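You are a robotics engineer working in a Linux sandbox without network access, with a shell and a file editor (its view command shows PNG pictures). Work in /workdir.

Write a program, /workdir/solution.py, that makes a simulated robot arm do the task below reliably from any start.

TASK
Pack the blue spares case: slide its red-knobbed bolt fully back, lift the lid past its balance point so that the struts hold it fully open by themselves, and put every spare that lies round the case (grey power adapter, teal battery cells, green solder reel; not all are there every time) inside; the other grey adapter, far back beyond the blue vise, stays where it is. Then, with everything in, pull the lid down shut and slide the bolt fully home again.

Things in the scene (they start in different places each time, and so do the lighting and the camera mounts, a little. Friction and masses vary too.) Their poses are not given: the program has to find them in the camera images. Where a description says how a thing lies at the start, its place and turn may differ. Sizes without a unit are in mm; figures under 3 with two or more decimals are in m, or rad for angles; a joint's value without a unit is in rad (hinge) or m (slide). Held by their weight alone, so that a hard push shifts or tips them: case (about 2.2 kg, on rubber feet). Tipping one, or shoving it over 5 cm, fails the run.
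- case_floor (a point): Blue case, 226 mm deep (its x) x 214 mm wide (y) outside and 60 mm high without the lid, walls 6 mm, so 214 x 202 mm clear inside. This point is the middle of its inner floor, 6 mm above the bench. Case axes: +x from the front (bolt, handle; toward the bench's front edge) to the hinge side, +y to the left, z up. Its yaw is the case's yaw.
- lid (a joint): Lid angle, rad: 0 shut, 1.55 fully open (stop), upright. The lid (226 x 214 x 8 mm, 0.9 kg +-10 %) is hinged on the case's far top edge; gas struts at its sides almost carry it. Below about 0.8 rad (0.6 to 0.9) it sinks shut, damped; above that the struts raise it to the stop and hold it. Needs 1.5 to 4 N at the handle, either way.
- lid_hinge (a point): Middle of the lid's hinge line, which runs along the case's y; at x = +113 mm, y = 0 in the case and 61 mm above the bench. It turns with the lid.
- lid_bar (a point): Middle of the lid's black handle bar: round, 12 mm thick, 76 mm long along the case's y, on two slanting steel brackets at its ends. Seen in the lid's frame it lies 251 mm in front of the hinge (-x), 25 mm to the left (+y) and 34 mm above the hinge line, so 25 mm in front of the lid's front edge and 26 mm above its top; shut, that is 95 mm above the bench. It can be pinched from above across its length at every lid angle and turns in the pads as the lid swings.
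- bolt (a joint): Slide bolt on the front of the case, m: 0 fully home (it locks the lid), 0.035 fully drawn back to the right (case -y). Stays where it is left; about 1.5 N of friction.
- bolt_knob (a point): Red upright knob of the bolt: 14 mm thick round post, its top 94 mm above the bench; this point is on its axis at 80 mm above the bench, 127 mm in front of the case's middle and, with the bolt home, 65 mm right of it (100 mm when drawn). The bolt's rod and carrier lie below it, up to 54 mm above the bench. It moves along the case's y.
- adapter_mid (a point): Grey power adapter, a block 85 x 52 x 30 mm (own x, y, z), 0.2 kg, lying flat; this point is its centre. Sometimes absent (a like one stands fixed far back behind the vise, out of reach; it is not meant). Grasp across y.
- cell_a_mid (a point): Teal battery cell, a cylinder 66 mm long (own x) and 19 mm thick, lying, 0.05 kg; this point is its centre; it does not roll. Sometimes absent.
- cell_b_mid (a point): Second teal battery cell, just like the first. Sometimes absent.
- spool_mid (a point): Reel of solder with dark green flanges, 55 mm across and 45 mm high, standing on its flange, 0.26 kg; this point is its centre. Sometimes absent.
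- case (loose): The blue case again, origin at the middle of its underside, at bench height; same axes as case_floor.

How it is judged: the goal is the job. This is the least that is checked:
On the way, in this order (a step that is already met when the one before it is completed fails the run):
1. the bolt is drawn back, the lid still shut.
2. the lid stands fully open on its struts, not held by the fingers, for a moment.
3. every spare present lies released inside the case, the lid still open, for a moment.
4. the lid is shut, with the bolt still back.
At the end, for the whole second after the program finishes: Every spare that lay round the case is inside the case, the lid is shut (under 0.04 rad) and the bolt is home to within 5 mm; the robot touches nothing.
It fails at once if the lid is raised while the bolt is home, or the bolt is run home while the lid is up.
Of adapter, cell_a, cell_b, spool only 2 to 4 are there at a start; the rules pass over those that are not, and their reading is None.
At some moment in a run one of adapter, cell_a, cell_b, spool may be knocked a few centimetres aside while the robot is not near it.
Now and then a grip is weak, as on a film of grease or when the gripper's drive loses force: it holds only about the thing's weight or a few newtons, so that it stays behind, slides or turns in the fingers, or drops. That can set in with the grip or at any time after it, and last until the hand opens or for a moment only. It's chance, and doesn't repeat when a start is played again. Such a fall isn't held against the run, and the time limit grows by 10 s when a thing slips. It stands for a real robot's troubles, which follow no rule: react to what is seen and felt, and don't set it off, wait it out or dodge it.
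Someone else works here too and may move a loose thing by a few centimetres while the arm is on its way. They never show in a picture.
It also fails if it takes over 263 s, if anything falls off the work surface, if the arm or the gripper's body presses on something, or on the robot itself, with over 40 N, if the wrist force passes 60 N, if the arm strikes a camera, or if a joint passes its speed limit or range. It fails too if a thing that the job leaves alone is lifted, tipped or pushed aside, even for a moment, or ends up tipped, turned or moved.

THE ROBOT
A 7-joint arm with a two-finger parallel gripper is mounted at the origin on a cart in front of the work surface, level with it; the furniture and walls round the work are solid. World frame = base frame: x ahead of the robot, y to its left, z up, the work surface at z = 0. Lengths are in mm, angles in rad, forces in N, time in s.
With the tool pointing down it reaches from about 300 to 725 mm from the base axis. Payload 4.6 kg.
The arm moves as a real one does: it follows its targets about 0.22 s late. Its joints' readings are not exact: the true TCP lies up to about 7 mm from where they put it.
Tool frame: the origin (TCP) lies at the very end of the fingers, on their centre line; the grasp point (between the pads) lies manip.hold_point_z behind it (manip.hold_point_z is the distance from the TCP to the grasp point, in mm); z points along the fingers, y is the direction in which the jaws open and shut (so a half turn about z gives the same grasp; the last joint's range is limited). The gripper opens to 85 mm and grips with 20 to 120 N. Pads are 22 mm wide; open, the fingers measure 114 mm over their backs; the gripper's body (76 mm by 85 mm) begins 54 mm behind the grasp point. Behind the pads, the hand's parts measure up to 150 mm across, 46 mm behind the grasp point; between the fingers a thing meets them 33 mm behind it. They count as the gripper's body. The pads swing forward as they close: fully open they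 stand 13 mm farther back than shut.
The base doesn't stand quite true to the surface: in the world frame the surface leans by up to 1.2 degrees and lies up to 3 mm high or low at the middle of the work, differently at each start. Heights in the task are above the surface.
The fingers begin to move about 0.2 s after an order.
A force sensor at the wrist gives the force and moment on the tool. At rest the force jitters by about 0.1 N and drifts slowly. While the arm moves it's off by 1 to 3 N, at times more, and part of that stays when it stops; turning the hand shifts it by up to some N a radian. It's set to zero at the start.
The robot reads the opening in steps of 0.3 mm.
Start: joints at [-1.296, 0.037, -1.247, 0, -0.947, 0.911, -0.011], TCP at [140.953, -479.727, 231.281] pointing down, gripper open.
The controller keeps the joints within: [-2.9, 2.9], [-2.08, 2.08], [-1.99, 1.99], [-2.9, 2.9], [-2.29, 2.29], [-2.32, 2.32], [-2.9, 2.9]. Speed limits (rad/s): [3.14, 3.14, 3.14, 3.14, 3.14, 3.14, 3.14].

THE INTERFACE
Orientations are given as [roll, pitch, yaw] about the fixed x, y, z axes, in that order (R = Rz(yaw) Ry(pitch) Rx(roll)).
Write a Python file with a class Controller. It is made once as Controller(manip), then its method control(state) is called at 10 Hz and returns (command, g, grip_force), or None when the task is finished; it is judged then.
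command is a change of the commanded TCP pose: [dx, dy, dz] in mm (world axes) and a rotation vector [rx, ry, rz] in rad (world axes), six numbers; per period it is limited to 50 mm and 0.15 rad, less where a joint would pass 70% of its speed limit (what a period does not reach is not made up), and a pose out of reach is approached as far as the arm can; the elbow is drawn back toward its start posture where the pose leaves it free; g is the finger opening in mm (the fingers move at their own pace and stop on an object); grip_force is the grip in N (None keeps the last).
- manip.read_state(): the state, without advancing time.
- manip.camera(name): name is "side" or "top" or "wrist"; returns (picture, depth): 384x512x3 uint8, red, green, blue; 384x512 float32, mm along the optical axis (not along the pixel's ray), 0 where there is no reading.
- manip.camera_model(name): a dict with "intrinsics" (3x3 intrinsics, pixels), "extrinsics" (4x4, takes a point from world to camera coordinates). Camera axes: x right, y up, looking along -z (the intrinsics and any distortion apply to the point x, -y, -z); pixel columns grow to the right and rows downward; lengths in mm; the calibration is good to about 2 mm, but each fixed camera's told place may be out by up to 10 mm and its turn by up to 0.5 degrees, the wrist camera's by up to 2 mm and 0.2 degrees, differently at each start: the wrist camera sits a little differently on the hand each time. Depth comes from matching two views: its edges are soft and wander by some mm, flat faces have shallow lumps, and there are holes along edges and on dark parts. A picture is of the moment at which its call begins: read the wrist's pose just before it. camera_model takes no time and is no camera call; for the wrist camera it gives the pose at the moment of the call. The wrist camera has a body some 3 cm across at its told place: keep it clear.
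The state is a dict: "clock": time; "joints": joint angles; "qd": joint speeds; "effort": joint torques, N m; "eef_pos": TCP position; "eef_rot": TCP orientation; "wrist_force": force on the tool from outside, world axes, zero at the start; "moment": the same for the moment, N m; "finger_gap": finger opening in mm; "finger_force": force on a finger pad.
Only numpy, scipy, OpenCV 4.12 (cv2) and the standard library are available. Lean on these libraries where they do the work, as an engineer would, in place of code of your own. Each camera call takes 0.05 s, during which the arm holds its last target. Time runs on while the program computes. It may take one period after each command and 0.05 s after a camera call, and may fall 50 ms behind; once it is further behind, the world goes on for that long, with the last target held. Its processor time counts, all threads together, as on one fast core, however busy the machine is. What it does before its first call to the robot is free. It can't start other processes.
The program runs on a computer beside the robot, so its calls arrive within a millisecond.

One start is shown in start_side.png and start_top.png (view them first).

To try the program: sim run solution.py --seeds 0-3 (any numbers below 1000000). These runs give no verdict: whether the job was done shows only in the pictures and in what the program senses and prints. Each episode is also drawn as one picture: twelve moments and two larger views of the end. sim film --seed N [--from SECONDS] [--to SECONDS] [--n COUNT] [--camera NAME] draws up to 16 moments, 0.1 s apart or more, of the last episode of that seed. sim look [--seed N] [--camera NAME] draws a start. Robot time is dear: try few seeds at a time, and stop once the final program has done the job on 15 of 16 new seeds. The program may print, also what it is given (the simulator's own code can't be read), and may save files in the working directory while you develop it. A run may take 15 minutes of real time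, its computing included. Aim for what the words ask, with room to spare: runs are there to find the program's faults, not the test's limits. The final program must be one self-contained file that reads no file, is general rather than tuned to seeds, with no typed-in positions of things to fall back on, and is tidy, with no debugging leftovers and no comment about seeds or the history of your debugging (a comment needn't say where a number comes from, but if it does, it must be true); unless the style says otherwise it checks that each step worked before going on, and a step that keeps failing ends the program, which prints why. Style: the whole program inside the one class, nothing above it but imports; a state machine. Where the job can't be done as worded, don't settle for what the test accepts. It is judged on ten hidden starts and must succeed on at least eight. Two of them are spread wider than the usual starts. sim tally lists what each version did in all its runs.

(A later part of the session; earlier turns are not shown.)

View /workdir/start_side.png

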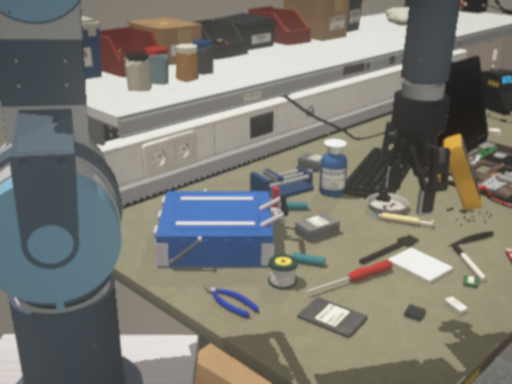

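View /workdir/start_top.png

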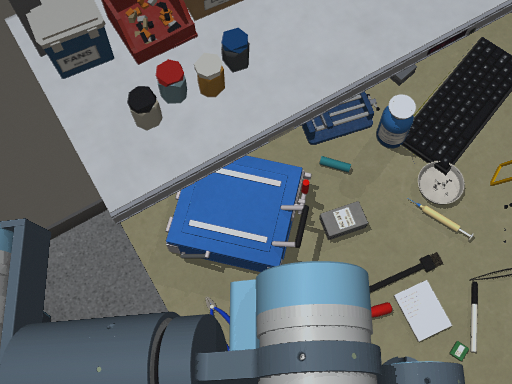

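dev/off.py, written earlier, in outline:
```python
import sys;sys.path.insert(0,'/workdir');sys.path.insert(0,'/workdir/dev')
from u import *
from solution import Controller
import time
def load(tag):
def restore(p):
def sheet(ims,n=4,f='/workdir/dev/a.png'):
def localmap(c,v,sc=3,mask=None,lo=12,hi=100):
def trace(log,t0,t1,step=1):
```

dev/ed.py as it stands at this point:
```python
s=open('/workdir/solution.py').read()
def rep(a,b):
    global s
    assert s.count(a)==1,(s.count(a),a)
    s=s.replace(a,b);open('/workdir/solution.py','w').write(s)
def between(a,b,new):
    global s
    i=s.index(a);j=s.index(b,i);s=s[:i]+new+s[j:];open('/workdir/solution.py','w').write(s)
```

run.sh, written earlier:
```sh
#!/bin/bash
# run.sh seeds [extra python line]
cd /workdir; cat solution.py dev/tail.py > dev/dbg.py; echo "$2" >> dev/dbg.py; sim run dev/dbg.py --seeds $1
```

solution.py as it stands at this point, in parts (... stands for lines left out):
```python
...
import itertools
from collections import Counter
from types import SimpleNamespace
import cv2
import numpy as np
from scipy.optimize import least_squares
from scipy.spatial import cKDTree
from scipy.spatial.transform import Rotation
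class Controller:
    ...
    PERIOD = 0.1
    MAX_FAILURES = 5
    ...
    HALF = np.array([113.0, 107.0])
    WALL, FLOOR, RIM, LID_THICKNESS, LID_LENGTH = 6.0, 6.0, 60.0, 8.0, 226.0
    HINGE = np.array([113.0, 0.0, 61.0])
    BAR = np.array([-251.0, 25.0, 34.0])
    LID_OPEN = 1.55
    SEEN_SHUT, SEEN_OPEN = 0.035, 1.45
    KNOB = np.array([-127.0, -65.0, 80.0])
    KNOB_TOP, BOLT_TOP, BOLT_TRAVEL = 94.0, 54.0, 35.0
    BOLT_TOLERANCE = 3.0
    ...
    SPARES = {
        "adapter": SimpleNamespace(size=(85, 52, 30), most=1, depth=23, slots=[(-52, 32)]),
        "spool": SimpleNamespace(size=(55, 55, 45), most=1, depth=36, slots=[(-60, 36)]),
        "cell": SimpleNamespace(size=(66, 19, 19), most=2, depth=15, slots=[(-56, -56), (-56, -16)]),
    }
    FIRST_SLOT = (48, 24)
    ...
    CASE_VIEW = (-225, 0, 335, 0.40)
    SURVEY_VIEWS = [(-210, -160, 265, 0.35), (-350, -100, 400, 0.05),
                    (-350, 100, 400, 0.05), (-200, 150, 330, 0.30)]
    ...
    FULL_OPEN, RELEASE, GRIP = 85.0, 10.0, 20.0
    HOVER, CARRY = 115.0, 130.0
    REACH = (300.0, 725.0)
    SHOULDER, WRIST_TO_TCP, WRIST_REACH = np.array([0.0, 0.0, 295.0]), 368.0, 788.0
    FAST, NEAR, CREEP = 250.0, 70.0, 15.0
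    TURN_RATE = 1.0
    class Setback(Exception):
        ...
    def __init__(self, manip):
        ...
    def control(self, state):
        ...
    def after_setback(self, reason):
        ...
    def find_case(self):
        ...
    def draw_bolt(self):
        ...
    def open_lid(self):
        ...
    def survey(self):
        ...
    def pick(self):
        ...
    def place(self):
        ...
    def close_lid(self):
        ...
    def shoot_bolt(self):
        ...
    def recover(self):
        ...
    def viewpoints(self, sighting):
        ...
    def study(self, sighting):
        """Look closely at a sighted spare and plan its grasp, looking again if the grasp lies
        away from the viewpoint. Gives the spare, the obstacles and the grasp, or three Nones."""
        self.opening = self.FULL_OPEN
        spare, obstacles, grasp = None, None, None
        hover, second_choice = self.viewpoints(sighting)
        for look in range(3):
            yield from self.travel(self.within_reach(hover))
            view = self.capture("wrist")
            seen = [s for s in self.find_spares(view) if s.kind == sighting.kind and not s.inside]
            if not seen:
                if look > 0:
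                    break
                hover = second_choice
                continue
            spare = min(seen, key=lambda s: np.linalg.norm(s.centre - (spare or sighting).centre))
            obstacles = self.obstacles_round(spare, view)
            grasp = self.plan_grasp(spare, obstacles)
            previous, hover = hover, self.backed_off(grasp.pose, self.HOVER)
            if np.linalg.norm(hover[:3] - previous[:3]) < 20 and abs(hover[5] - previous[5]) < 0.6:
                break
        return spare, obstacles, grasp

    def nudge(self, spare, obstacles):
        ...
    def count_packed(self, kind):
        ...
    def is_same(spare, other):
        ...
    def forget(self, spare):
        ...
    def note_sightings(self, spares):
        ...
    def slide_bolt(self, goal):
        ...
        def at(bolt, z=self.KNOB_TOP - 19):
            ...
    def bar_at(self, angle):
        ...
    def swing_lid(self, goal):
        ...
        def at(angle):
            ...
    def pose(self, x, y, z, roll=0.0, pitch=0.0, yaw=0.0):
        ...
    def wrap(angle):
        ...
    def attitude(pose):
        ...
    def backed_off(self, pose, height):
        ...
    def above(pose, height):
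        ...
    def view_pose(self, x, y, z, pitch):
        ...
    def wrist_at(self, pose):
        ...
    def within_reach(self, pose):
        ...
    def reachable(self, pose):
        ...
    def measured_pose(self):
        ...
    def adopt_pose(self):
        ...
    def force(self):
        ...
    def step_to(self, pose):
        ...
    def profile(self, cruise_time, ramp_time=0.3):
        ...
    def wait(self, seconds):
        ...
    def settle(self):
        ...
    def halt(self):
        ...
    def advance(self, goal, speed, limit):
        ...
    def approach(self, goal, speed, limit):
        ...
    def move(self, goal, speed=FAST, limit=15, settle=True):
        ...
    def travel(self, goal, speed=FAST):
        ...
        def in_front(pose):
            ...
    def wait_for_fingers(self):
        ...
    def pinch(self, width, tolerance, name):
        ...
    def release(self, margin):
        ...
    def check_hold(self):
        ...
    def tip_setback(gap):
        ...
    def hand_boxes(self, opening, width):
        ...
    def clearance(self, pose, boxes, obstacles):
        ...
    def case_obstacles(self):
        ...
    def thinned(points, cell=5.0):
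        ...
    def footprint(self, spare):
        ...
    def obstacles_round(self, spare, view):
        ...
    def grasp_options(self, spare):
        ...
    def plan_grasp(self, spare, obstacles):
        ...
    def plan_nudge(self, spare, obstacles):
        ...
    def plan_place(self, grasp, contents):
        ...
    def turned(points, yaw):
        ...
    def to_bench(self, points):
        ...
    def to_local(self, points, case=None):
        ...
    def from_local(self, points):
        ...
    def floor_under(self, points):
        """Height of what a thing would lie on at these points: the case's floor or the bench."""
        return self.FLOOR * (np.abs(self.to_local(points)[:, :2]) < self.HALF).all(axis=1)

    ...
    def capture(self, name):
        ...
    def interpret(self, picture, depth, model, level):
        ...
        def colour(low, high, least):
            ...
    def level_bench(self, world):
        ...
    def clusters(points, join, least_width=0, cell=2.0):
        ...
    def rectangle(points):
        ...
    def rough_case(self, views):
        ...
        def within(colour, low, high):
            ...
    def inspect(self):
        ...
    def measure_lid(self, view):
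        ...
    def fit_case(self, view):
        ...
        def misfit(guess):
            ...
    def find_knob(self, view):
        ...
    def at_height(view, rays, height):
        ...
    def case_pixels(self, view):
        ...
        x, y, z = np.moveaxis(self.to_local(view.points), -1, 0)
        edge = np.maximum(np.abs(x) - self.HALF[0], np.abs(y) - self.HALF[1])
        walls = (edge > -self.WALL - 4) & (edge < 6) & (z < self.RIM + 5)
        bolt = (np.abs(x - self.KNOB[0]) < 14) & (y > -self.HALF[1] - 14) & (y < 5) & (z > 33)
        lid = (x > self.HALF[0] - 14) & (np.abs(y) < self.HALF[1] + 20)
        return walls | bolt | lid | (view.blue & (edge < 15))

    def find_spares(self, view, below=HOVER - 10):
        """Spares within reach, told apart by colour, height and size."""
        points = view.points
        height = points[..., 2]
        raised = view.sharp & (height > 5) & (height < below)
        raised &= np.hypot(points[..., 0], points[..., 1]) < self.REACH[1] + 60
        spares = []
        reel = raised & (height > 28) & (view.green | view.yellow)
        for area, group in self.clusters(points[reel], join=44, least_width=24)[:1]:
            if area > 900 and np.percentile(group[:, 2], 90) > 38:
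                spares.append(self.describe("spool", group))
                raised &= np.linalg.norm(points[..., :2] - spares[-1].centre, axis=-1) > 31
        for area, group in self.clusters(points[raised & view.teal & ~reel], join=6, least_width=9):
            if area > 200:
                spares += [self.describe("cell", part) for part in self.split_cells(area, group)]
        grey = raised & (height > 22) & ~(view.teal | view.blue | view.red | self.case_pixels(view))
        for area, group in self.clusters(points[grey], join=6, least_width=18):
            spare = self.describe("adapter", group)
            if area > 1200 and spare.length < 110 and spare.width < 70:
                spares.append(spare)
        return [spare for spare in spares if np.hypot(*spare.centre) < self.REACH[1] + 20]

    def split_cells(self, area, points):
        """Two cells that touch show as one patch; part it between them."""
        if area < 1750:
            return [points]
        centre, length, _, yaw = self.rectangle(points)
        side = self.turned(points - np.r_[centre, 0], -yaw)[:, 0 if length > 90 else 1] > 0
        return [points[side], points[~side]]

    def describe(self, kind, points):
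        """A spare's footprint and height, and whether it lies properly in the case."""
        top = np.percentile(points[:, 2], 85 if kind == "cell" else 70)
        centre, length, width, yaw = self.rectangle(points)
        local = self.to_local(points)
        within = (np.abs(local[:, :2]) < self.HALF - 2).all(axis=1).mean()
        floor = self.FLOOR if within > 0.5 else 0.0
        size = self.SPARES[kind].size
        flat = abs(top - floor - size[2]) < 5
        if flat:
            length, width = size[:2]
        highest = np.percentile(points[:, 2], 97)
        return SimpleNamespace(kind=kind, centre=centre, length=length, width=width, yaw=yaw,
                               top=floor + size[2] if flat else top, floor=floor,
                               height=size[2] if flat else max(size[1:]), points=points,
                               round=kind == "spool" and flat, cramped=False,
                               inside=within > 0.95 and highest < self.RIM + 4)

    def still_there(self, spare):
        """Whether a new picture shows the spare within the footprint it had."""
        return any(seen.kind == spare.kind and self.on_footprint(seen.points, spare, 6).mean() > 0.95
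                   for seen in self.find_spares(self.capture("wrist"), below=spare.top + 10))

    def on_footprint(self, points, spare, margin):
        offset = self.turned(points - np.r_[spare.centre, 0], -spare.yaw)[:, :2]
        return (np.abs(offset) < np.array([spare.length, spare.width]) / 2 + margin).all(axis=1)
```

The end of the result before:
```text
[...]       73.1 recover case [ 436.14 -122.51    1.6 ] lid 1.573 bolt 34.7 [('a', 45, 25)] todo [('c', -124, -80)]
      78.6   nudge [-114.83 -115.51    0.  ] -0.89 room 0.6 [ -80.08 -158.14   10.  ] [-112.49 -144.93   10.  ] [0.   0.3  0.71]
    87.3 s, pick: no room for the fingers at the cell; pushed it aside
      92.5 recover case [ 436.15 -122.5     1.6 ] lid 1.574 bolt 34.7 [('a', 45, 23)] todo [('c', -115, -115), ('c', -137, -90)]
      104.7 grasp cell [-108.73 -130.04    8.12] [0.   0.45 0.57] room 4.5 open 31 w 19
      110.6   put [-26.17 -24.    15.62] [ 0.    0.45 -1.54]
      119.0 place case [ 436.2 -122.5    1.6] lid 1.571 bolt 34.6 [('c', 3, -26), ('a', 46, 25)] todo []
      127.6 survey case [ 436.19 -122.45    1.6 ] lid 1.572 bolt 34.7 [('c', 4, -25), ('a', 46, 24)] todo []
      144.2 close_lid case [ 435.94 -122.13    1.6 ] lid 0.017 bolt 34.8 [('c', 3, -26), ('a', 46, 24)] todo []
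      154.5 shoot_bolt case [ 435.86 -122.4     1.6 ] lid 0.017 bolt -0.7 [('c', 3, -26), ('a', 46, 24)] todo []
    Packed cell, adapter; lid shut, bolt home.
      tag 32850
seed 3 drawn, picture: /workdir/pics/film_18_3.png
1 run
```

```bash
cd /workdir; python3 - <<'E'
import sys;sys.path.insert(0,'dev')
from off import *
log,pics=load(32850)
trace(log,62,69,4);trace(log,82,88,4)
sheet([marked(p) for p in pics if 54<p[3]['t']<120][:16])
E
```

View /workdir/dev/a.png

```text
62.29 pick [-138.92  -25.09   27.93] lag [ 2.65  0.09 -3.68] F [-0.14 -0.46  0.26] gap 1.1/1 ff 0.0
62.69 pick [-135.81  -24.79   23.27] lag [ 2.79 -0.05 -3.77] F [-0.14 -0.42  0.24] gap 1.1/1 ff 0.0
63.09 pick [-132.51  -24.81   18.67] lag [ 2.73  0.12 -3.92] F [ 0.05 -0.16  0.48] gap 1.1/1 ff 0.0
63.49 pick [-129.26  -24.67   13.93] lag [ 2.46  0.13 -3.54] F [ 0.18 -0.08  0.46] gap 1.1/1 ff 0.0
63.89 pick [-126.93  -24.55   10.54] lag [ 0.4   0.02 -0.54] F [-0.26 -0.21  0.4 ] gap 1.1/1 ff 0.0
64.29 pick [-126.93  -25.25   10.11] lag [-2.08 -4.4  -0.11] F [ 0.   -0.26  0.11] gap 1.1/1 ff 0.0
64.69 pick [-129.89  -31.17   10.21] lag [-2.43 -5.31 -0.21] F [ 0.19 -0.   -0.  ] gap 1.1/1 ff 0.0
65.09 pick [-133.24  -37.99   10.22] lag [-2.39 -5.31 -0.22] F [-0.29  0.27  0.28] gap 1.1/1 ff 0.0
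65.49 pick [-136.57  -44.82   10.23] lag [-2.38 -5.3  -0.23] F [-0.04  0.05  0.14] gap 1.1/1 ff 0.0
65.89 pick [-139.87  -51.65   10.23] lag [-2.38 -5.3  -0.23] F [ 0.05 -0.27  0.28] gap 1.1/1 ff 0.0
66.29 pick [-143.19  -58.48   10.23] lag [-2.37 -5.3  -0.23] F [-0.27 -0.14  0.25] gap 1.1/1 ff 0.0
66.69 pick [-146.49  -65.31   10.23] lag [-2.38 -5.29 -0.23] F [-0.01  0.11  0.56] gap 1.1/1 ff 0.0
67.09 pick [-149.69  -71.92   10.22] lag [-0.83 -2.1  -0.22] F [-0.07 -0.38  0.27] gap 1.1/1 ff 0.0
67.49 pick [-150.67  -73.93   10.24] lag [ 1.35  2.39 -0.24] F [-0.09 -0.25  0.3 ] gap 1.1/1 ff 0.0
67.89 pick [-148.42  -70.95   10.41] lag [ 0.3   1.88 -0.41] F [-0.13 -0.12  0.3 ] gap 1.1/1 ff 0.0
68.29 recover [-148.31  -69.2    10.26] lag [ 0.18  0.13 -0.26] F [-0.04 -0.33  0.51] gap 1.1/1 ff 0.0
68.69 recover [-148.85  -69.08   10.92] lag [-10.31  -0.53  15.23] F [-0.29 -0.1  -0.29] gap 1.1/1 ff 0.0
82.21 pick [ -76.09 -162.96   30.18] lag [-0.28  0.26 -1.18] F [-0.59  1.27  0.2 ] gap 1.1/1 ff 0.0
82.61 pick [ -76.3  -162.51   28.69] lag [-0.6   0.46 -2.4 ] F [-0.24  1.44  0.37] gap 1.1/1 ff 0.0
83.01 pick [ -77.06 -161.78   25.01] lag [-0.9   1.04 -4.16] F [-0.02  1.4   0.1 ] gap 1.1/1 ff 0.0
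83.41 pick [ -78.06 -160.46   19.59] lag [-0.96  1.01 -4.16] F [-0.51  1.24  0.24] gap 1.1/1 ff 0.0
83.81 pick [ -79.23 -159.13   14.2 ] lag [-0.76  0.88 -3.74] F [-0.56  1.57  0.32] gap 1.1/1 ff 0.0
84.21 pick [ -80.01 -158.2    10.33] lag [-0.07  0.06 -0.33] F [-0.09  1.2   0.14] gap 1.1/1 ff 0.0
84.61 pick [ -80.94 -157.74    9.83] lag [-4.54  1.8   0.17] F [-0.09  1.55  0.33] gap 1.1/1 ff 0.0
85.01 pick [ -87.13 -155.18    9.82] lag [-5.56  2.17  0.18] F [-0.04  1.33 -0.12] gap 1.1/1 ff 0.0
85.41 pick [ -94.3  -152.33    9.96] lag [-5.59  2.26  0.04] F [0.13 1.44 0.06] gap 1.1/1 ff 0.0
85.81 pick [-101.49 -149.4     9.98] lag [-5.6   2.27  0.02] F [ 0.    1.26 -0.1 ] gap 1.1/1 ff 0.0
86.21 pick [-108.67 -146.48    9.98] lag [-3.82  1.55  0.02] F [0.04 1.22 0.28] gap 1.1/1 ff 0.0
86.61 pick [-112.3  -145.      9.98] lag [ 0.34 -0.16  0.02] F [-0.29  1.29  0.07] gap 1.1/1 ff 0.0
87.01 pick [-111.51 -145.15    9.95] lag [ 2.26 -1.1   0.05] F [-0.16  1.33  0.02] gap 1.1/1 ff 0.0
87.41 recover [-109.67 -146.18   10.03] lag [ 0.41 -0.07 -0.03] F [-0.48  1.32  0.15] gap 1.1/1 ff 0.0
87.81 recover [-109.03 -146.35   10.99] lag [ 3.5  -4.48 18.11] F [-0.42  1.42 -0.3 ] gap 1.1/1 ff 0.0
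```

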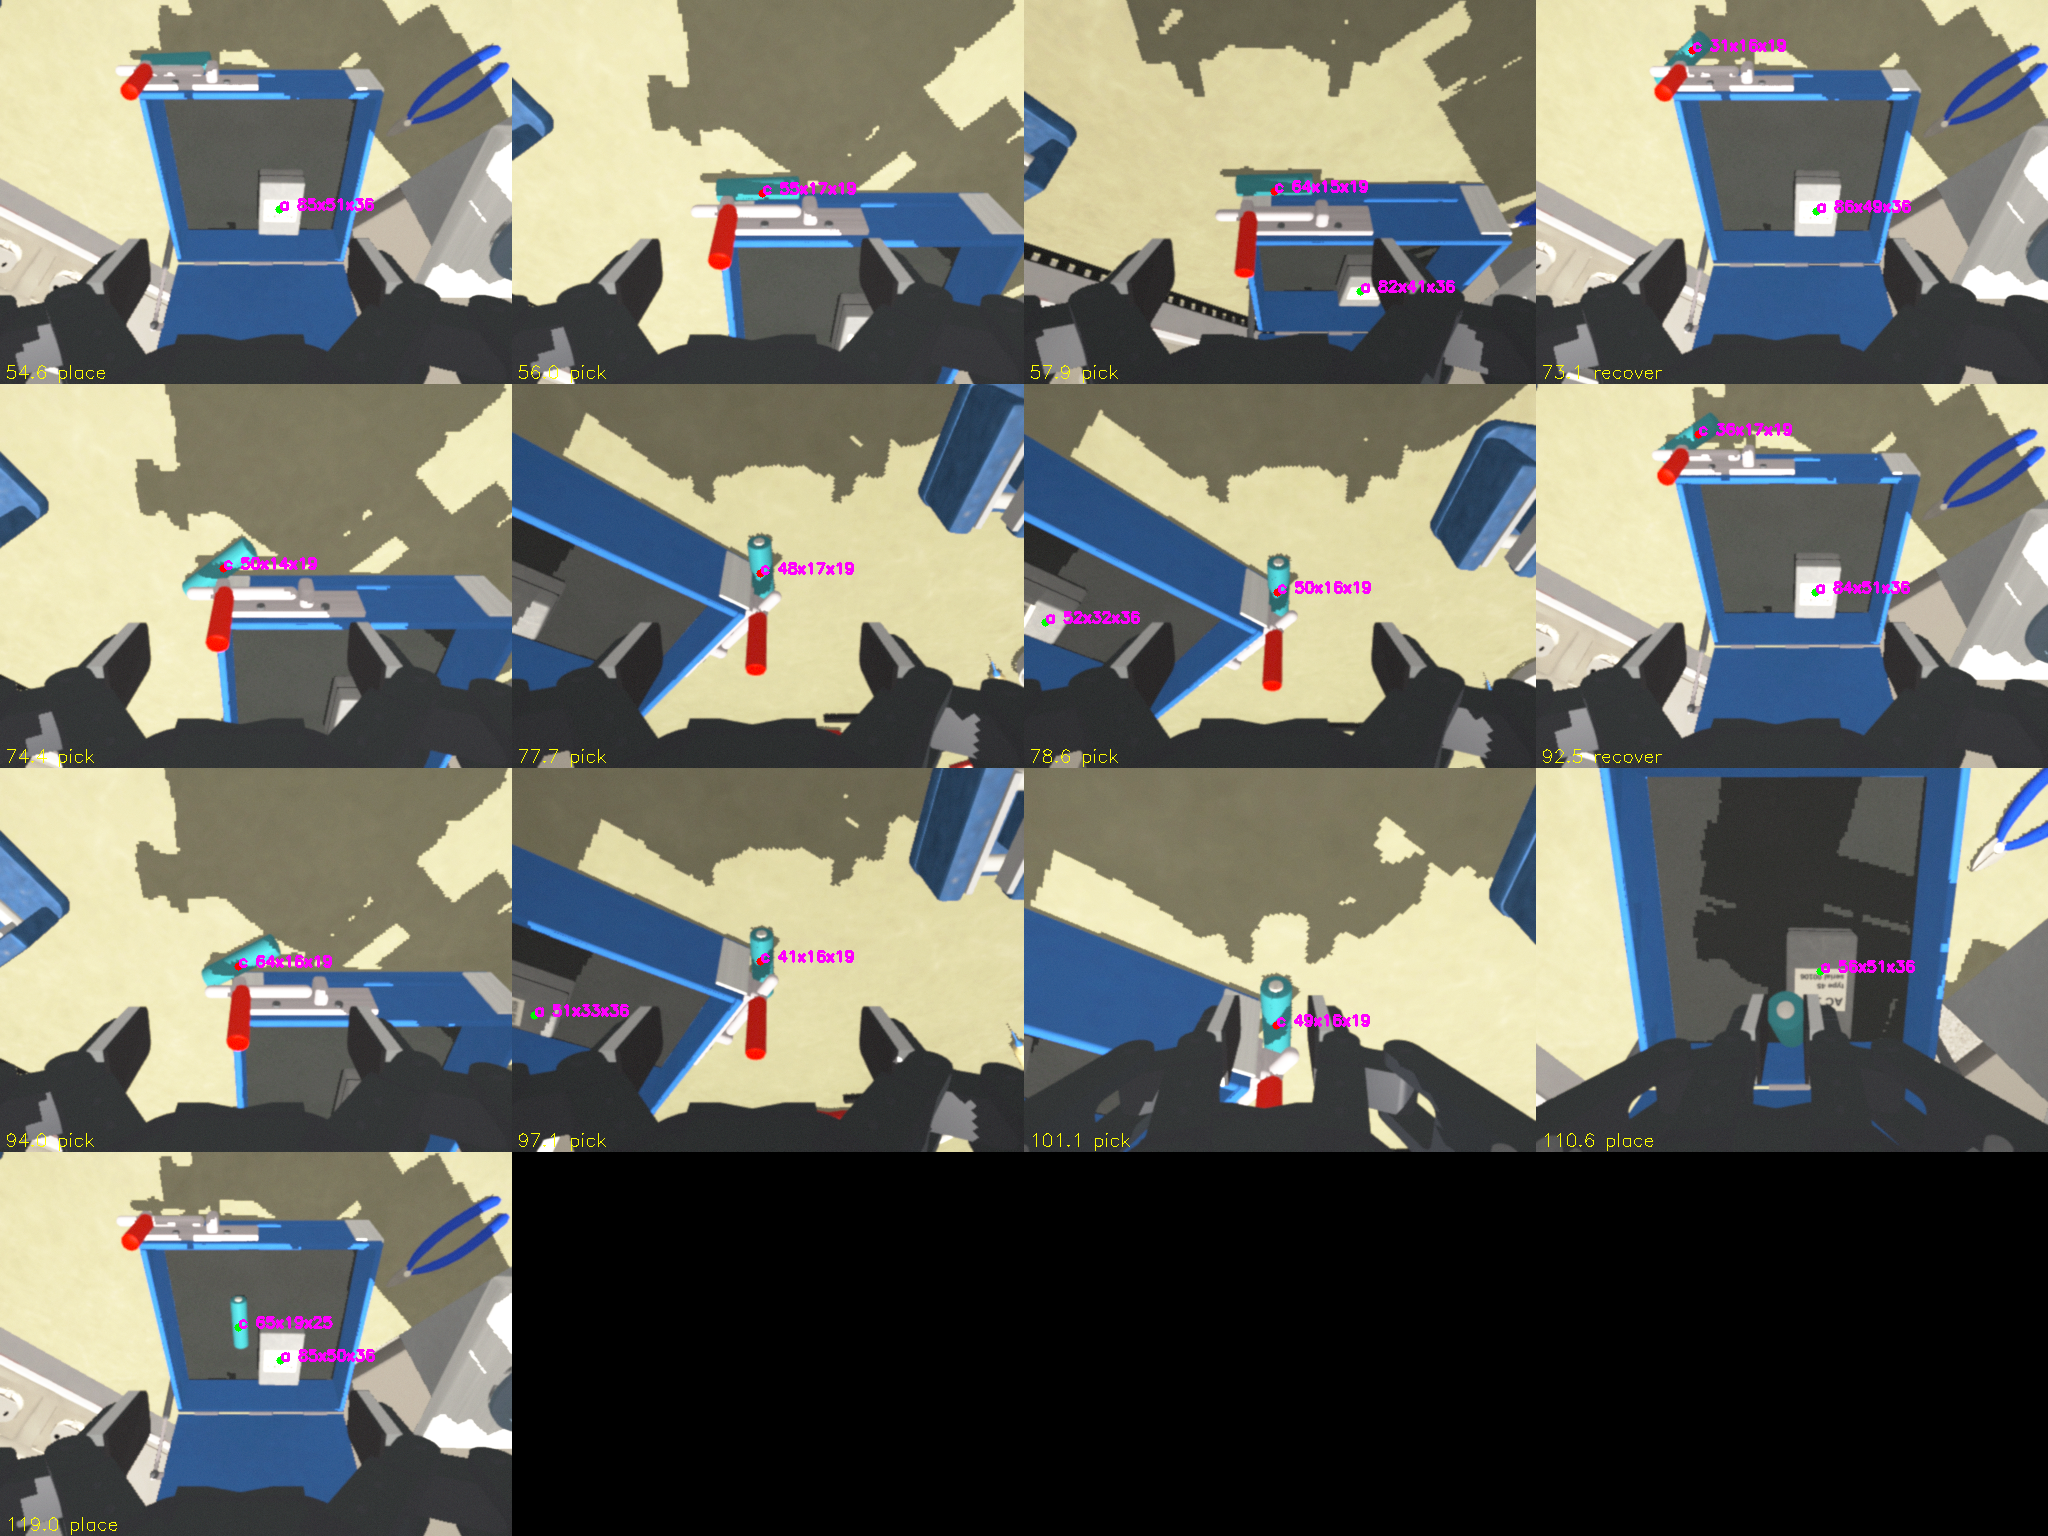

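```bash
cd /workdir; python3 - <<'E'
import sys;sys.path.insert(0,'dev')
from ed import *
between("    def find_spares(self","    def split_cells(self",'''    def find_spares(self, view, below=HOVER - 10):
        """Spares within reach, told apart by colour, height and size."""
        points = view.points
        height = points[..., 2]
        raised = view.sharp & (height > 22) & (height < below)
        raised &= np.hypot(points[..., 0], points[..., 1]) < self.REACH[1] + 60
        spares = []
        reel = raised & (height > 28) & (view.green | view.yellow)
        other = ~reel
        for area, group in self.clusters(points[reel], join=44, least_width=24)[:1]:
            if area > 900 and np.percentile(group[:, 2], 90) > 38:
                spares.append(self.describe("spool", group))
                other &= np.linalg.norm(points[..., :2] - spares[-1].centre, axis=-1) > 31
        for area, group in self.clusters(self.cell_points(view, view.teal & other, below), join=6, least_width=7):
            if area > 200:
                spares += [self.describe("cell", part) for part in self.split_cells(area, group)]
        grey = raised & other & ~(view.teal | view.blue | view.red | self.case_pixels(view))
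        for area, group in self.clusters(points[grey], join=6, least_width=18):
            spare = self.describe("adapter", group)
            if area > 1200 and spare.length < 110 and spare.width < 70:
                spares.append(spare)
        return [spare for spare in spares if np.hypot(*spare.centre) < self.REACH[1] + 20]

    def cell_points(self, view, mask, below):
        """Points of the teal patches. Depth is poor on thin things, so the footprint of a cell
        that lies flat is its outline in the picture, taken at the height of its axis."""
        thickness = self.SPARES["cell"].size[2]
        count, labels = cv2.connectedComponents(
            cv2.morphologyEx(mask.astype(np.uint8), cv2.MORPH_OPEN, np.ones((4, 4))))
        found = [np.empty((0, 3))]
        for label in range(1, count):
            patch = labels == label
            points = view.points[patch & view.sharp]
            if len(points) < 25:
                continue
            floor = np.median(self.floor_under(points))
            middle, high = np.percentile(points[:, 2], [50, 80])
            if floor + 8 < middle and high < floor + thickness + 5:
                found.append(self.at_height(view, view.rays[patch], floor + thickness / 2) + [0, 0, thickness / 2])
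            elif floor + 8 < middle < below:
                found.append(points)
        return np.vstack(found)

''')
rep('''        if area < 1750:
            return [points]
        centre, length, _, yaw = self.rectangle(points)
''','''        centre, length, width, yaw = self.rectangle(points)
        if area < 1900 or (length < 110 and width < 32):
            return [points]
''')
rep("0 if length > 90 else 1","0 if length > 110 else 1")
rep('''        flat = abs(top - floor - size[2]) < 5
''','''        flat = abs(top - floor - size[2]) < 5
        whole = length > size[0] - 7
''')
rep("cramped=False,","whole=whole, cramped=False,")
rep('''            spare = min(seen, key=lambda s: np.linalg.norm(s.centre - (spare or sighting).centre))
''','''            nearest = min(seen, key=lambda s: np.linalg.norm(s.centre - (spare or sighting).centre))
            if spare is None or nearest.whole or not (spare.whole and self.lies_within(nearest, spare)):
                spare = nearest
''')
between("    def still_there(self","    def on_footprint(",'''    def still_there(self, spare):
        """Whether a new picture shows the spare within the footprint it had."""
        return any(seen.kind == spare.kind and self.lies_within(seen, spare)
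                   for seen in self.find_spares(self.capture("wrist"), below=spare.top + 10))

    def lies_within(self, seen, spare):
        return self.on_footprint(seen.points, spare, 6).mean() > 0.88

''')
E
cat > dev/t_det.py <<'E'
from off import *
import glob,os
tags=sys.argv[1:] or [os.path.basename(f)[:-4] for f in glob.glob('/workdir/dev/log/*.pkl')]
for tag in tags:
  log,pics=load(tag);print('==',tag);out=[]
  for p in pics[2:]:
    if p[3]['lid']<1 or p[3]['state'] in('close_lid',): continue
    c,v=restore(p)
    out.append('%.0f:'%p[3]['t']+' '.join('%s%d,%d[%dx%dx%d]'%(s.kind[0].upper() if s.inside else s.kind[0],*c.to_local(np.r_[s.centre,0])[:2],*c.rectangle(s.points)[1:3],s.top) for s in c.find_spares(v)))
  print('\n'.join(out))
E
python3 dev/t_det.py 32850 4847 12743
```

```text
== 32850
31:
33:c-121,-77[64x19x19] a-260,14[85x50x30]
35:a-260,16[83x52x30]
36:c-122,-68[51x17x19]
38:c-119,-90[46x23x19] a-259,15[85x51x30]
40:a-258,15[85x51x30]
55:c-125,-81[65x12x19] A45,23[84x50x36]
56:c-120,-79[66x21x19]
58:c-119,-78[67x28x19] A44,19[81x41x36]
73:c-130,-98[45x17x19] A45,24[86x49x36]
74:c-122,-106[69x19x19]
78:c-118,-112[63x18x19]
79:c-119,-111[67x17x19] A21,21[51x31x36]
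93:c-131,-97[58x17x19] A44,23[83x50x36]
94:c-126,-101[70x20x19]
97:c-122,-110[52x17x19] A23,21[50x33x36]
101:c-124,-105[71x18x19]
111:A33,22[55x50x36]
119:C9,-24[71x18x25] A45,24[85x50x36]
121:C7,-23[78x21x25] A42,23[79x52x36]
123:C0,-21[46x19x25]
124:C-5,-21[41x20x25]
126:C7,-23[74x22x25] A45,25[84x51x36]
128:C8,-24[71x19x25] A46,24[87x49x36]
== 4847
31:
33:s-180,7[49x49x45] c-264,-42[64x15x19]
34:s-177,9[52x49x45] c-263,-42[67x16x19]
36:s-169,8[52x33x45]
38:s-177,6[52x50x45] c-263,-43[65x16x19]
39:s-176,7[51x50x45] c-262,-43[65x18x19]
41:s-178,9[51x51x45] c-264,-43[66x19x19]
44:s-177,8[51x51x45] c-263,-43[66x17x19]
59:S75,47[51x49x51]
61:c-264,-43[65x16x19]
63:c-263,-43[67x17x19]
72:S75,47[51x47x51]
74:c-266,-44[66x16x19]
76:c-265,-44[68x17x19]
89:S76,46[52x48x51] C-45,-40[69x18x25]
91:S67,53[41x28x51] C-46,-40[73x19x25]
93:C-43,-38[68x17x25]
95:C-40,-37[63x20x25]
96:S75,48[53x49x51] C-47,-39[71x22x25]
98:S75,47[51x49x51] C-45,-40[68x18x25]
== 12743
34:c-150,-74[67x18x19]
37:s-179,149[53x50x45] c-150,-74[64x19x19] c-227,-147[68x17x19] a-228,56[82x51x30]
39:s-181,151[51x49x45] c-227,-146[72x18x19] c-150,-74[70x18x19] a-228,58[83x50x30]
41:s-170,149[50x32x45] c-152,-63[50x18x19]
42:s-178,150[52x51x45] c-152,-54[31x18x19] a-225,56[84x51x30]
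44:s-177,149[52x52x45] a-225,57[84x50x30]
59:s-148,178[51x51x45] c-150,-76[67x18x19] A44,24[85x49x36]
61:s-147,181[51x50x45] c-153,-45[21x15x19]
62:s-147,180[51x50x45]
64:s-147,180[52x52x45]
71:A23,23[50x36x36]
80:S-65,25[51x49x51] c-150,-76[67x18x19] A44,25[83x49x36]
82:S-62,24[54x51x51] c-226,-150[65x20x19] c-148,-78[67x17x19]
85:S-60,13[43x28x51] c-149,-74[66x23x19] c-226,-148[73x17x19] A34,24[65x51x36]
88:c-148,-74[68x26x19] c-225,-148[75x18x19]
95:S-61,22[51x50x51] A32,23[56x49x36]
105:S-65,24[51x50x51] C-23,-58[74x20x25] A44,24[85x49x36]
107:c-226,-149[67x17x19]
109:c-225,-149[70x17x19]
116:S-65,24[51x49x51] C-23,-58[74x20x25] A44,24[83x49x36]
118:c-226,-149[68x17x19]
120:c-225,-148[70x17x19]
127:S-62,22[51x51x51] C-22,-60[66x19x25] A34,31[58x33x36]
137:S-65,24[51x51x51] C57,-37[78x19x25] C-24,-58[74x19x25] A44,24[84x49x36]
139:S-60,17[54x38x51] C22,-42[64x21x25] C-30,-57[62x21x25] A44,22[83x51x36]
141:C-30,-56[64x19x25]
143:S-66,26[51x47x51] C-23,-55[79x22x25]
145:S-65,26[51x50x51] C56,-36[77x22x25] C-24,-57[73x23x25] A43,26[83x52x36]
146:S-64,23[52x49x51] C56,-37[80x19x25] C-23,-58[74x19x25] A44,25[83x49x36]
```

```bash
cd /workdir; python3 - <<'E'
import sys;sys.path.insert(0,'dev')
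from ed import *
rep("that lies flat is its outline in the picture, taken at the height of its axis.","that lies flat is its outline in the picture, taken a little above its axis.")
rep('''                found.append(self.at_height(view, view.rays[patch], floor + thickness / 2) + [0, 0, thickness / 2])
''','''                outline = self.at_height(view, view.rays[patch], floor + thickness * 2 / 3)
                found.append(outline + [0, 0, thickness / 3])
''')
rep("(np.abs(self.to_local(points)[:, :2]) < self.HALF).all(axis=1)","(np.abs(self.to_local(points)[:, :2]) < self.HALF - self.WALL / 2).all(axis=1)")
rep('''        local = self.to_local(points)
        within = (np.abs(local[:, :2]) < self.HALF - 2).all(axis=1).mean()
        floor = self.FLOOR if within > 0.5 else 0.0
''','''        floor = np.median(self.floor_under(points))
''')
rep("inside=within > 0.95 and highest","inside=floor > 0 and highest")
E
dev/run.sh 9-10 | cut -c1-190;  dev/run.sh 14-18 | cut -c1-190
```

```text
seed 9: ran (183.04 s, 0.49 s of it while the program computed)
  peaks (forces smoothed over 0.04 s; joint_speed as a share of its limit): {'wrist_N': 22.2, 'joint_speed': 0.37}; upsets: ['case was moved 22 mm at 3.6 s', 'spool knocked at 37.9 s']
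  printed:
      2.8 find_case case [ 481.51 -116.96    1.65] lid 0.014 bolt 1.7 [] todo []
    4.2 s, draw_bolt: the knob is not where it was seen
      7.3 recover case [ 462.38 -128.05    1.65] lid 0.014 bolt 1.4 [] todo []
      17.8 draw_bolt case [ 462.28 -127.84    1.65] lid 0.014 bolt 34.6 [] todo []
      34.2 open_lid case [ 462.3  -129.89    1.65] lid 1.548 bolt 34.0 [] todo [('c', -165, 137), ('c', -164, -17)]
      49.1 grasp adapter [-252.76 -107.41    2.99] [ 0.   0.  -2.4] room 52.3 open 74 w 52
      51.6   put [48.   24.   10.49] [ 0.    0.   -1.49]
      61.8 place case [ 462.35 -130.04    1.65] lid 1.549 bolt 34.3 [('a', 44, 25)] todo [('c', -169, -15), ('s', -201, 114), ('c', -152, 126)]
      68.4 grasp spool [-199.81  114.61    4.37] [ 0.    0.   -1.11] room 16.8 open 77 w 55
    70.8 s, pick: the spool slipped out of the fingers
      73.7 recover case [ 462.32 -129.89    1.65] lid 1.547 bolt 34.1 [('a', 44, 25)] todo [('c', -169, -15), ('c', -152, 126), ('s', -200, 115)]
      80.2 grasp spool [-203.41  114.98    4.37] [ 0.    0.   -1.25] room 14.8 open 77 w 55
    82.7 s, pick: the spool slipped out of the fingers
      85.5 recover case [ 462.34 -129.99    1.65] lid 1.549 bolt 34.0 [('a', 43, 25)] todo [('c', -169, -15), ('c', -152, 126), ('s', -203, 115)]
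      92.2 grasp spool [-205.88  115.67    4.37] [ 0.    0.   -1.16] room 20.4 open 77 w 55
      97.1   put [-64.    24.    11.87] [ 0.    0.   -1.49]
      105.2 place case [ 462.35 -129.96    1.65] lid 1.546 bolt 34.6 [('s', -67, 24), ('a', 45, 25)] todo [('c', -169, -15), ('c', -152, 126)]
      110.8 grasp cell [-171.3    -8.11    3.82] [ 0.    0.   -2.15] room 13.9 open 41 w 19
      115.2   put [-16.   -40.    11.32] [ 0.    0.   -1.49]
      123.8 place case [ 462.34 -129.94    1.65] lid 1.547 bolt 34.7 [('s', -67, 24), ('c', -19, -38), ('a', 43, 25)] todo [('c', -152, 126)]
      130.5 grasp cell [-163.95  142.57    3.82] [ 0.    0.   -2.44] room 26.0 open 41 w 19
      135.3   put [ 56.   -40.    11.32] [ 0.    0.   -1.49]
      145.1 place case [ 462.32 -130.02    1.65] lid 1.547 bolt 34.6 [('s', -66, 24), ('c', 54, -37), ('c', -20, -38), ('a', 44, 25)] todo []
      155.1 survey case [ 462.31 -129.86    1.65] lid 1.545 bolt 34.3 [('s', -67, 24), ('c', 53, -37), ('c', -20, -38), ('a', 44, 24)] todo []
      171.7 close_lid case [ 462.18 -129.81    1.65] lid 0.014 bolt 34.7 [('s', -67, 24), ('c', 53, -37), ('c', -20, -38), ('a', 45, 24)] todo []
      181.6 shoot_bolt case [ 462.24 -129.98    1.65] lid 0.014 bolt -0.8 [('s', -67, 24), ('c', 53, -37), ('c', -20, -38), ('a', 45, 24)] todo []
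    Packed spool, cell, cell, adapter; lid shut, bolt home.
      tag 29667
seed 10: ran (115.89 s, 0.09 s of it while the program computed)
  peaks (forces smoothed over 0.04 s; joint_speed as a share of its limit): {'wrist_N': 14.44, 'joint_speed': 0.32}; upsets: ['adapter knocked at 18.8 s']
  printed:
      2.8 find_case case [ 503.57 -137.64    1.48] lid 0.014 bolt 0.1 [] todo []
      12.3 draw_bolt case [ 503.68 -137.4     1.48] lid 0.014 bolt 34.0 [] todo []
      28.8 open_lid case [ 503.67 -137.97    1.48] lid 1.550 bolt 34.1 [] todo []
      45.5 grasp adapter [-190.75 -123.31    2.99] [ 0.    0.   -0.72] room 9.5 open 74 w 52
      48.0   put [48.   24.   10.49] [ 0.    0.   -1.66]
      57.9 place case [ 503.65 -137.93    1.48] lid 1.549 bolt 34.0 [('a', 45, 22)] todo [('s', -261, 21)]
      63.9 grasp spool [-260.19   23.5     4.37] [ 0.    0.   -1.62] room 68.2 open 77 w 55
      68.8   put [-64.    24.    11.87] [ 0.    0.   -1.66]
      77.0 place case [ 503.65 -138.07    1.48] lid 1.550 bolt 34.0 [('s', -65, 22), ('a', 44, 23)] todo []
      87.5 survey case [ 503.67 -137.93    1.48] lid 1.548 bolt 34.0 [('s', -66, 22), ('a', 44, 23)] todo []
      104.2 close_lid case [ 503.57 -137.71    1.48] lid 0.014 bolt 34.0 [('s', -66, 22), ('a', 44, 23)] todo []
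      114.5 shoot_bolt case [ 503.81 -137.81    1.49] lid 0.014 bolt -1.0 [('s', -66, 22), ('a', 44, 23)] todo []
    Packed spool, adapter; lid shut, bolt home.
      tag 6030
seed 9 drawn, picture: /workdir/pics/film_20_9.png
seed 10 drawn, picture: /workdir/pics/film_20_10.png
2 run
seed 14: ran (134.05 s, 0.15 s of it while the program computed)
  peaks (forces smoothed over 0.04 s; joint_speed as a share of its limit): {'wrist_N': 26.52, 'joint_speed': 0.4}; upsets: ['spool knocked at 47.8 s']
  printed:
      2.6 find_case case [ 443.31 -176.51    1.67] lid 0.013 bolt 0.3 [] todo []
      12.8 draw_bolt case [ 443.09 -176.7     1.67] lid 0.013 bolt 33.9 [] todo []
      29.2 open_lid case [ 443.09 -178.45    1.67] lid 1.543 bolt 33.8 [] todo []
      43.4 grasp adapter [-288.89  -90.61    2.99] [ 0.    0.   -1.93] room 43.9 open 74 w 52
      45.9   put [48.   24.   10.49] [ 0.    0.   -1.47]
      56.2 place case [ 443.07 -178.48    1.67] lid 1.543 bolt 33.9 [('a', 43, 25)] todo [('s', -171, -27), ('c', -212, 62), ('s', -150, 5)]
      63.3 grasp spool [-140.94    4.5     4.52] [ 0.    0.25 -1.66] room 8.2 open 77 w 55
      67.8   put [-55.96  24.    12.02] [ 0.    0.25 -1.47]
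      76.2 place case [ 443.09 -178.33    1.67] lid 1.540 bolt 34.0 [('s', -66, 23), ('a', 43, 25)] todo [('c', -212, 62)]
      82.5 grasp cell [-214.24   52.43    3.82] [ 0.    0.   -0.11] room 38.0 open 41 w 19
      87.5   put [-16.   -40.    11.32] [ 0.    0.   -1.48]
      96.2 place case [ 443.1  -178.41    1.67] lid 1.542 bolt 33.9 [('s', -66, 23), ('c', -10, -38), ('a', 43, 24)] todo []
      105.7 survey case [ 443.13 -178.47    1.67] lid 1.542 bolt 34.0 [('s', -66, 24), ('c', -10, -38), ('a', 42, 25)] todo []
      122.3 close_lid case [ 442.94 -178.38    1.67] lid 0.012 bolt 33.9 [('s', -66, 24), ('c', -10, -38), ('a', 42, 25)] todo []
      132.6 shoot_bolt case [ 442.99 -178.39    1.67] lid 0.012 bolt -0.9 [('s', -66, 24), ('c', -10, -38), ('a', 42, 25)] todo []
    Packed spool, cell, adapter; lid shut, bolt home.
      tag 10410
seed 15: ran (158.91 s, 0.51 s of it while the program computed)
  peaks (forces smoothed over 0.04 s; joint_speed as a share of its limit): {'wrist_N': 15.3, 'joint_speed': 0.36}; upsets: ['cell_b knocked at 32.9 s']
  printed:
      2.7 find_case case [ 482.48 -142.27    1.52] lid 0.014 bolt 0.8 [] todo []
      12.1 draw_bolt case [ 482.29 -142.5     1.52] lid 0.014 bolt 34.4 [] todo []
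      28.4 open_lid case [ 482.13 -144.81    1.51] lid 1.560 bolt 34.4 [] todo []
      43.2 grasp adapter [-206.63 -106.78    2.99] [ 0.    0.   -1.37] room 32.2 open 74 w 52
      45.7   put [48.   24.   10.49] [ 0.    0.   -1.63]
      55.6 place case [ 482.1  -144.74    1.52] lid 1.557 bolt 34.7 [('a', 46, 23)] todo [('s', -332, -71), ('c', -232, 143), ('c', -220, 65), ('c', -266, 76)]
      62.1 grasp spool [-332.77  -68.48    4.37] [ 0.    0.   -1.53] room 45.7 open 77 w 55
      67.5   put [-64.    24.    11.87] [ 0.    0.   -1.63]
      75.7 place case [ 482.08 -144.88    1.51] lid 1.559 bolt 34.8 [('s', -67, 22), ('a', 46, 22)] todo [('c', -232, 143), ('c', -220, 65), ('c', -266, 75)]
      84.3 grasp cell [-266.27   75.31   -3.35] [ 0.    0.   -2.15] room 22.0 open 85 w 66
      89.4   put [-24.   -56.     4.15] [ 0.    0.   -0.06]
      100.0 place case [ 482.15 -144.88    1.51] lid 1.557 bolt 34.8 [('s', -66, 21), ('c', -27, -55), ('a', 46, 23)] todo [('c', -220, 65)]
      105.8 grasp cell [-219.81   65.01    3.82] [ 0.    0.   -0.65] room 45.4 open 41 w 19
      110.6   put [ 48.   -40.    11.32] [ 0.    0.   -1.63]
      120.2 place case [ 482.1  -144.84    1.51] lid 1.557 bolt 34.8 [('s', -66, 21), ('c', 47, -40), ('c', -26, -55), ('a', 45, 22)] todo []
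      130.5 survey case [ 482.11 -144.93    1.51] lid 1.560 bolt 34.8 [('s', -65, 21), ('c', -26, -55), ('c', 47, -40), ('a', 44, 23)] todo []
      147.1 close_lid case [ 481.85 -144.49    1.52] lid 0.014 bolt 34.6 [('s', -66, 21), ('c', -27, -55), ('c', 47, -41), ('a', 44, 23)] todo []
      157.4 shoot_bolt case [ 482.42 -144.63    1.52] lid 0.014 bolt -0.3 [('s', -65, 22), ('c', -27, -55), ('c', 47, -40), ('a', 44, 23)] todo []
    Packed spool, cell, cell, adapter; lid shut, bolt home.
      tag 27757
seed 16: ran (156.65 s, 0.2 s of it while the program computed)
  peaks (forces smoothed over 0.04 s; joint_speed as a share of its limit): {'wrist_N': 15.88, 'joint_speed': 0.35}; upsets: ['case was moved 20 mm at 2.1 s']
  printed:
      2.6 find_case case [ 491.5  -158.32    1.54] lid 0.015 bolt -0.1 [] todo []
      12.5 draw_bolt case [ 491.69 -158.01    1.53] lid 0.015 bolt 34.5 [] todo []
      28.9 open_lid case [ 491.65 -158.88    1.53] lid 1.558 bolt 34.3 [] todo [('c', -164, 1)]
      45.1 grasp adapter [-205.7  -119.13    4.12] [-0.13  0.   -2.77] room 7.3 open 77 w 52
      47.5   put [35.25 24.   11.53] [ 0.    0.   -1.61]
      57.3 place case [ 491.62 -158.92    1.53] lid 1.558 bolt 34.3 [('a', 44, 24)] todo [('c', -164, 1), ('s', -274, 19), ('c', -216, 146)]
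      63.5 grasp spool [-273.19   20.36    4.37] [ 0.    0.   -1.53] room 36.4 open 77 w 55
      68.5   put [-64.    24.    11.87] [ 0.    0.   -1.61]
      76.8 place case [ 491.65 -159.06    1.53] lid 1.560 bolt 34.3 [('s', -66, 24), ('a', 44, 24)] todo [('c', -164, 1), ('c', -216, 146)]
      82.3 grasp cell [-171.09    8.88    3.82] [ 0.    0.   -2.25] room 13.9 open 41 w 19
      86.8   put [-48.   -56.    11.32] [ 0.    0.   -0.04]
      97.6 place case [ 491.63 -158.97    1.53] lid 1.559 bolt 34.4 [('s', -66, 24), ('c', -50, -58), ('a', 43, 24)] todo [('c', -216, 146)]
      103.9 grasp cell [-213.64  142.7     3.82] [ 0.    0.   -2.86] room 40.0 open 41 w 19
      108.8   put [  8.   -40.    11.32] [ 0.    0.   -1.61]
      117.8 place case [ 491.63 -159.07    1.53] lid 1.561 bolt 34.3 [('s', -66, 24), ('c', -9, -43), ('c', -50, -75), ('a', 44, 24)] todo []
      128.3 survey case [ 491.64 -158.91    1.53] lid 1.558 bolt 34.3 [('s', -66, 24), ('c', 4, -39), ('c', -51, -58), ('a', 43, 24)] todo []
      144.9 close_lid case [ 491.59 -159.04    1.54] lid 0.015 bolt 34.5 [('s', -66, 24), ('c', 4, -39), ('c', -51, -58), ('a', 44, 24)] todo []
      155.2 shoot_bolt case [ 491.41 -158.79    1.53] lid 0.015 bolt -0.6 [('s', -66, 23), ('c', 4, -39), ('c', -51, -58), ('a', 43, 23)] todo []
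    Packed spool, cell, cell, adapter; lid shut, bolt home.
      tag 31283
seed 17: ran (146.86 s, 0.16 s of it while the program computed)
  peaks (forces smoothed over 0.04 s; joint_speed as a share of its limit): {'wrist_N': 16.83, 'joint_speed': 0.34}; upsets: ['cell_b knocked at 38.8 s']
  printed:
      3.5 find_case case [ 481.12 -126.47    1.54] lid 0.014 bolt 1.2 [] todo []
      13.2 draw_bolt case [ 481.12 -126.45    1.54] lid 0.015 bolt 34.1 [] todo []
      29.6 open_lid case [ 480.89 -129.46    1.54] lid 1.564 bolt 34.0 [] todo []
      44.0 grasp adapter [-240.82   26.03    2.99] [ 0.    0.   -1.79] room 43.6 open 74 w 52
      46.5   put [48.   24.   10.49] [ 0.   0.  -1.6]
      56.4 place case [ 480.9  -129.24    1.54] lid 1.559 bolt 33.9 [('a', 45, 24)] todo [('s', -291, -107), ('c', -196, 125), ('c', -172, 164)]
      62.5 grasp spool [-291.32 -105.6     4.37] [ 0.    0.   -1.59] room 56.1 open 77 w 55
      67.8   put [-64.    24.    11.87] [ 0.   0.  -1.6]
      76.0 place case [ 480.89 -129.41    1.54] lid 1.559 bolt 33.9 [('s', -66, 23), ('a', 46, 24)] todo [('c', -196, 125), ('c', -171, 164)]
      82.8 grasp cell [-181.52  182.98    3.82] [ 0.    0.   -2.81] room 34.1 open 41 w 19
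    85.2 s, pick: the cell slipped out of the fingers
      88.7 recover case [ 480.89 -129.42    1.54] lid 1.559 bolt 34.0 [('s', -67, 25), ('a', 46, 23)] todo [('c', -182, 183)]
      94.9 grasp cell [-182.07  183.13    3.82] [ 0.   0.  -2.8] room 33.4 open 41 w 19
      99.9   put [-16.   -40.    11.32] [ 0.   0.  -1.6]
      108.5 place case [ 480.89 -129.46    1.54] lid 1.559 bolt 33.9 [('s', -66, 24), ('c', -19, -38), ('a', 45, 24)] todo []
      118.7 survey case [ 480.86 -129.52    1.54] lid 1.562 bolt 33.9 [('s', -66, 23), ('c', -19, -38), ('a', 46, 24)] todo []
      135.3 close_lid case [ 480.66 -129.4     1.54] lid 0.015 bolt 34.1 [('s', -66, 23), ('c', -20, -39), ('a', 46, 24)] todo []
      145.4 shoot_bolt case [ 480.67 -129.19    1.54] lid 0.015 bolt -0.8 [('s', -66, 23), ('c', -20, -39), ('a', 46, 24)] todo []
    Packed spool, cell, adapter; lid shut, bolt home.
      tag 3427
seed 18: ran (118.23 s, 0.08 s of it while the program computed)
  peaks (forces smoothed over 0.04 s; joint_speed as a share of its limit): {'wrist_N': 16.71, 'joint_speed': 0.37}; upsets: ['case was moved 35 mm at 3.2 s', 'cell_b knocked at 7.5 s']
  printed:
      2.6 find_case case [ 456.01 -154.58    1.47] lid 0.014 bolt 0.8 [] todo []
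    4.0 s, draw_bolt: the knob is not where it was seen
      7.2 recover case [ 486.69 -137.72    1.46] lid 0.015 bolt 0.7 [] todo []
      17.1 draw_bolt case [ 486.69 -137.97    1.46] lid 0.015 bolt 34.2 [] todo []
      33.5 open_lid case [ 486.58 -138.76    1.46] lid 1.550 bolt 34.0 [] todo []
      49.7 grasp spool [-229.72   16.      4.37] [ 0.    0.   -0.66] room 23.5 open 77 w 55
      52.1   put [48.   24.   11.87] [ 0.    0.   -1.68]
      61.7 place case [ 486.57 -139.08    1.46] lid 1.553 bolt 34.0 [('s', 44, 24)] todo [('c', -254, -42)]
      67.2 grasp cell [-253.71  -42.19    3.82] [ 0.    0.   -1.04] room 65.3 open 41 w 19
      72.2   put [-56.   -16.    11.32] [ 0.    0.   -1.68]
      80.3 place case [ 486.53 -139.      1.46] lid 1.552 bolt 33.9 [('s', 43, 23), ('c', -55, -15)] todo []
      90.0 survey case [ 486.57 -138.94    1.46] lid 1.552 bolt 34.1 [('s', 44, 25), ('c', -55, -15)] todo []
      106.7 close_lid case [ 486.47 -139.06    1.46] lid 0.015 bolt 34.0 [('s', 44, 25), ('c', -55, -15)] todo []
      116.8 shoot_bolt case [ 486.46 -138.92    1.47] lid 0.015 bolt -0.8 [('s', 44, 24), ('c', -56, -15)] todo []
    Packed spool, cell; lid shut, bolt home.
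      tag 20661
seed 14 drawn, picture: /workdir/pics/film_25_14.png
seed 15 drawn, picture: /workdir/pics/film_25_15.png
seed 16 drawn, picture: /workdir/pics/film_25_16.png
seed 17 drawn, picture: /workdir/pics/film_25_17.png
seed 18 drawn, picture: /workdir/pics/film_25_18.png
5 run
```

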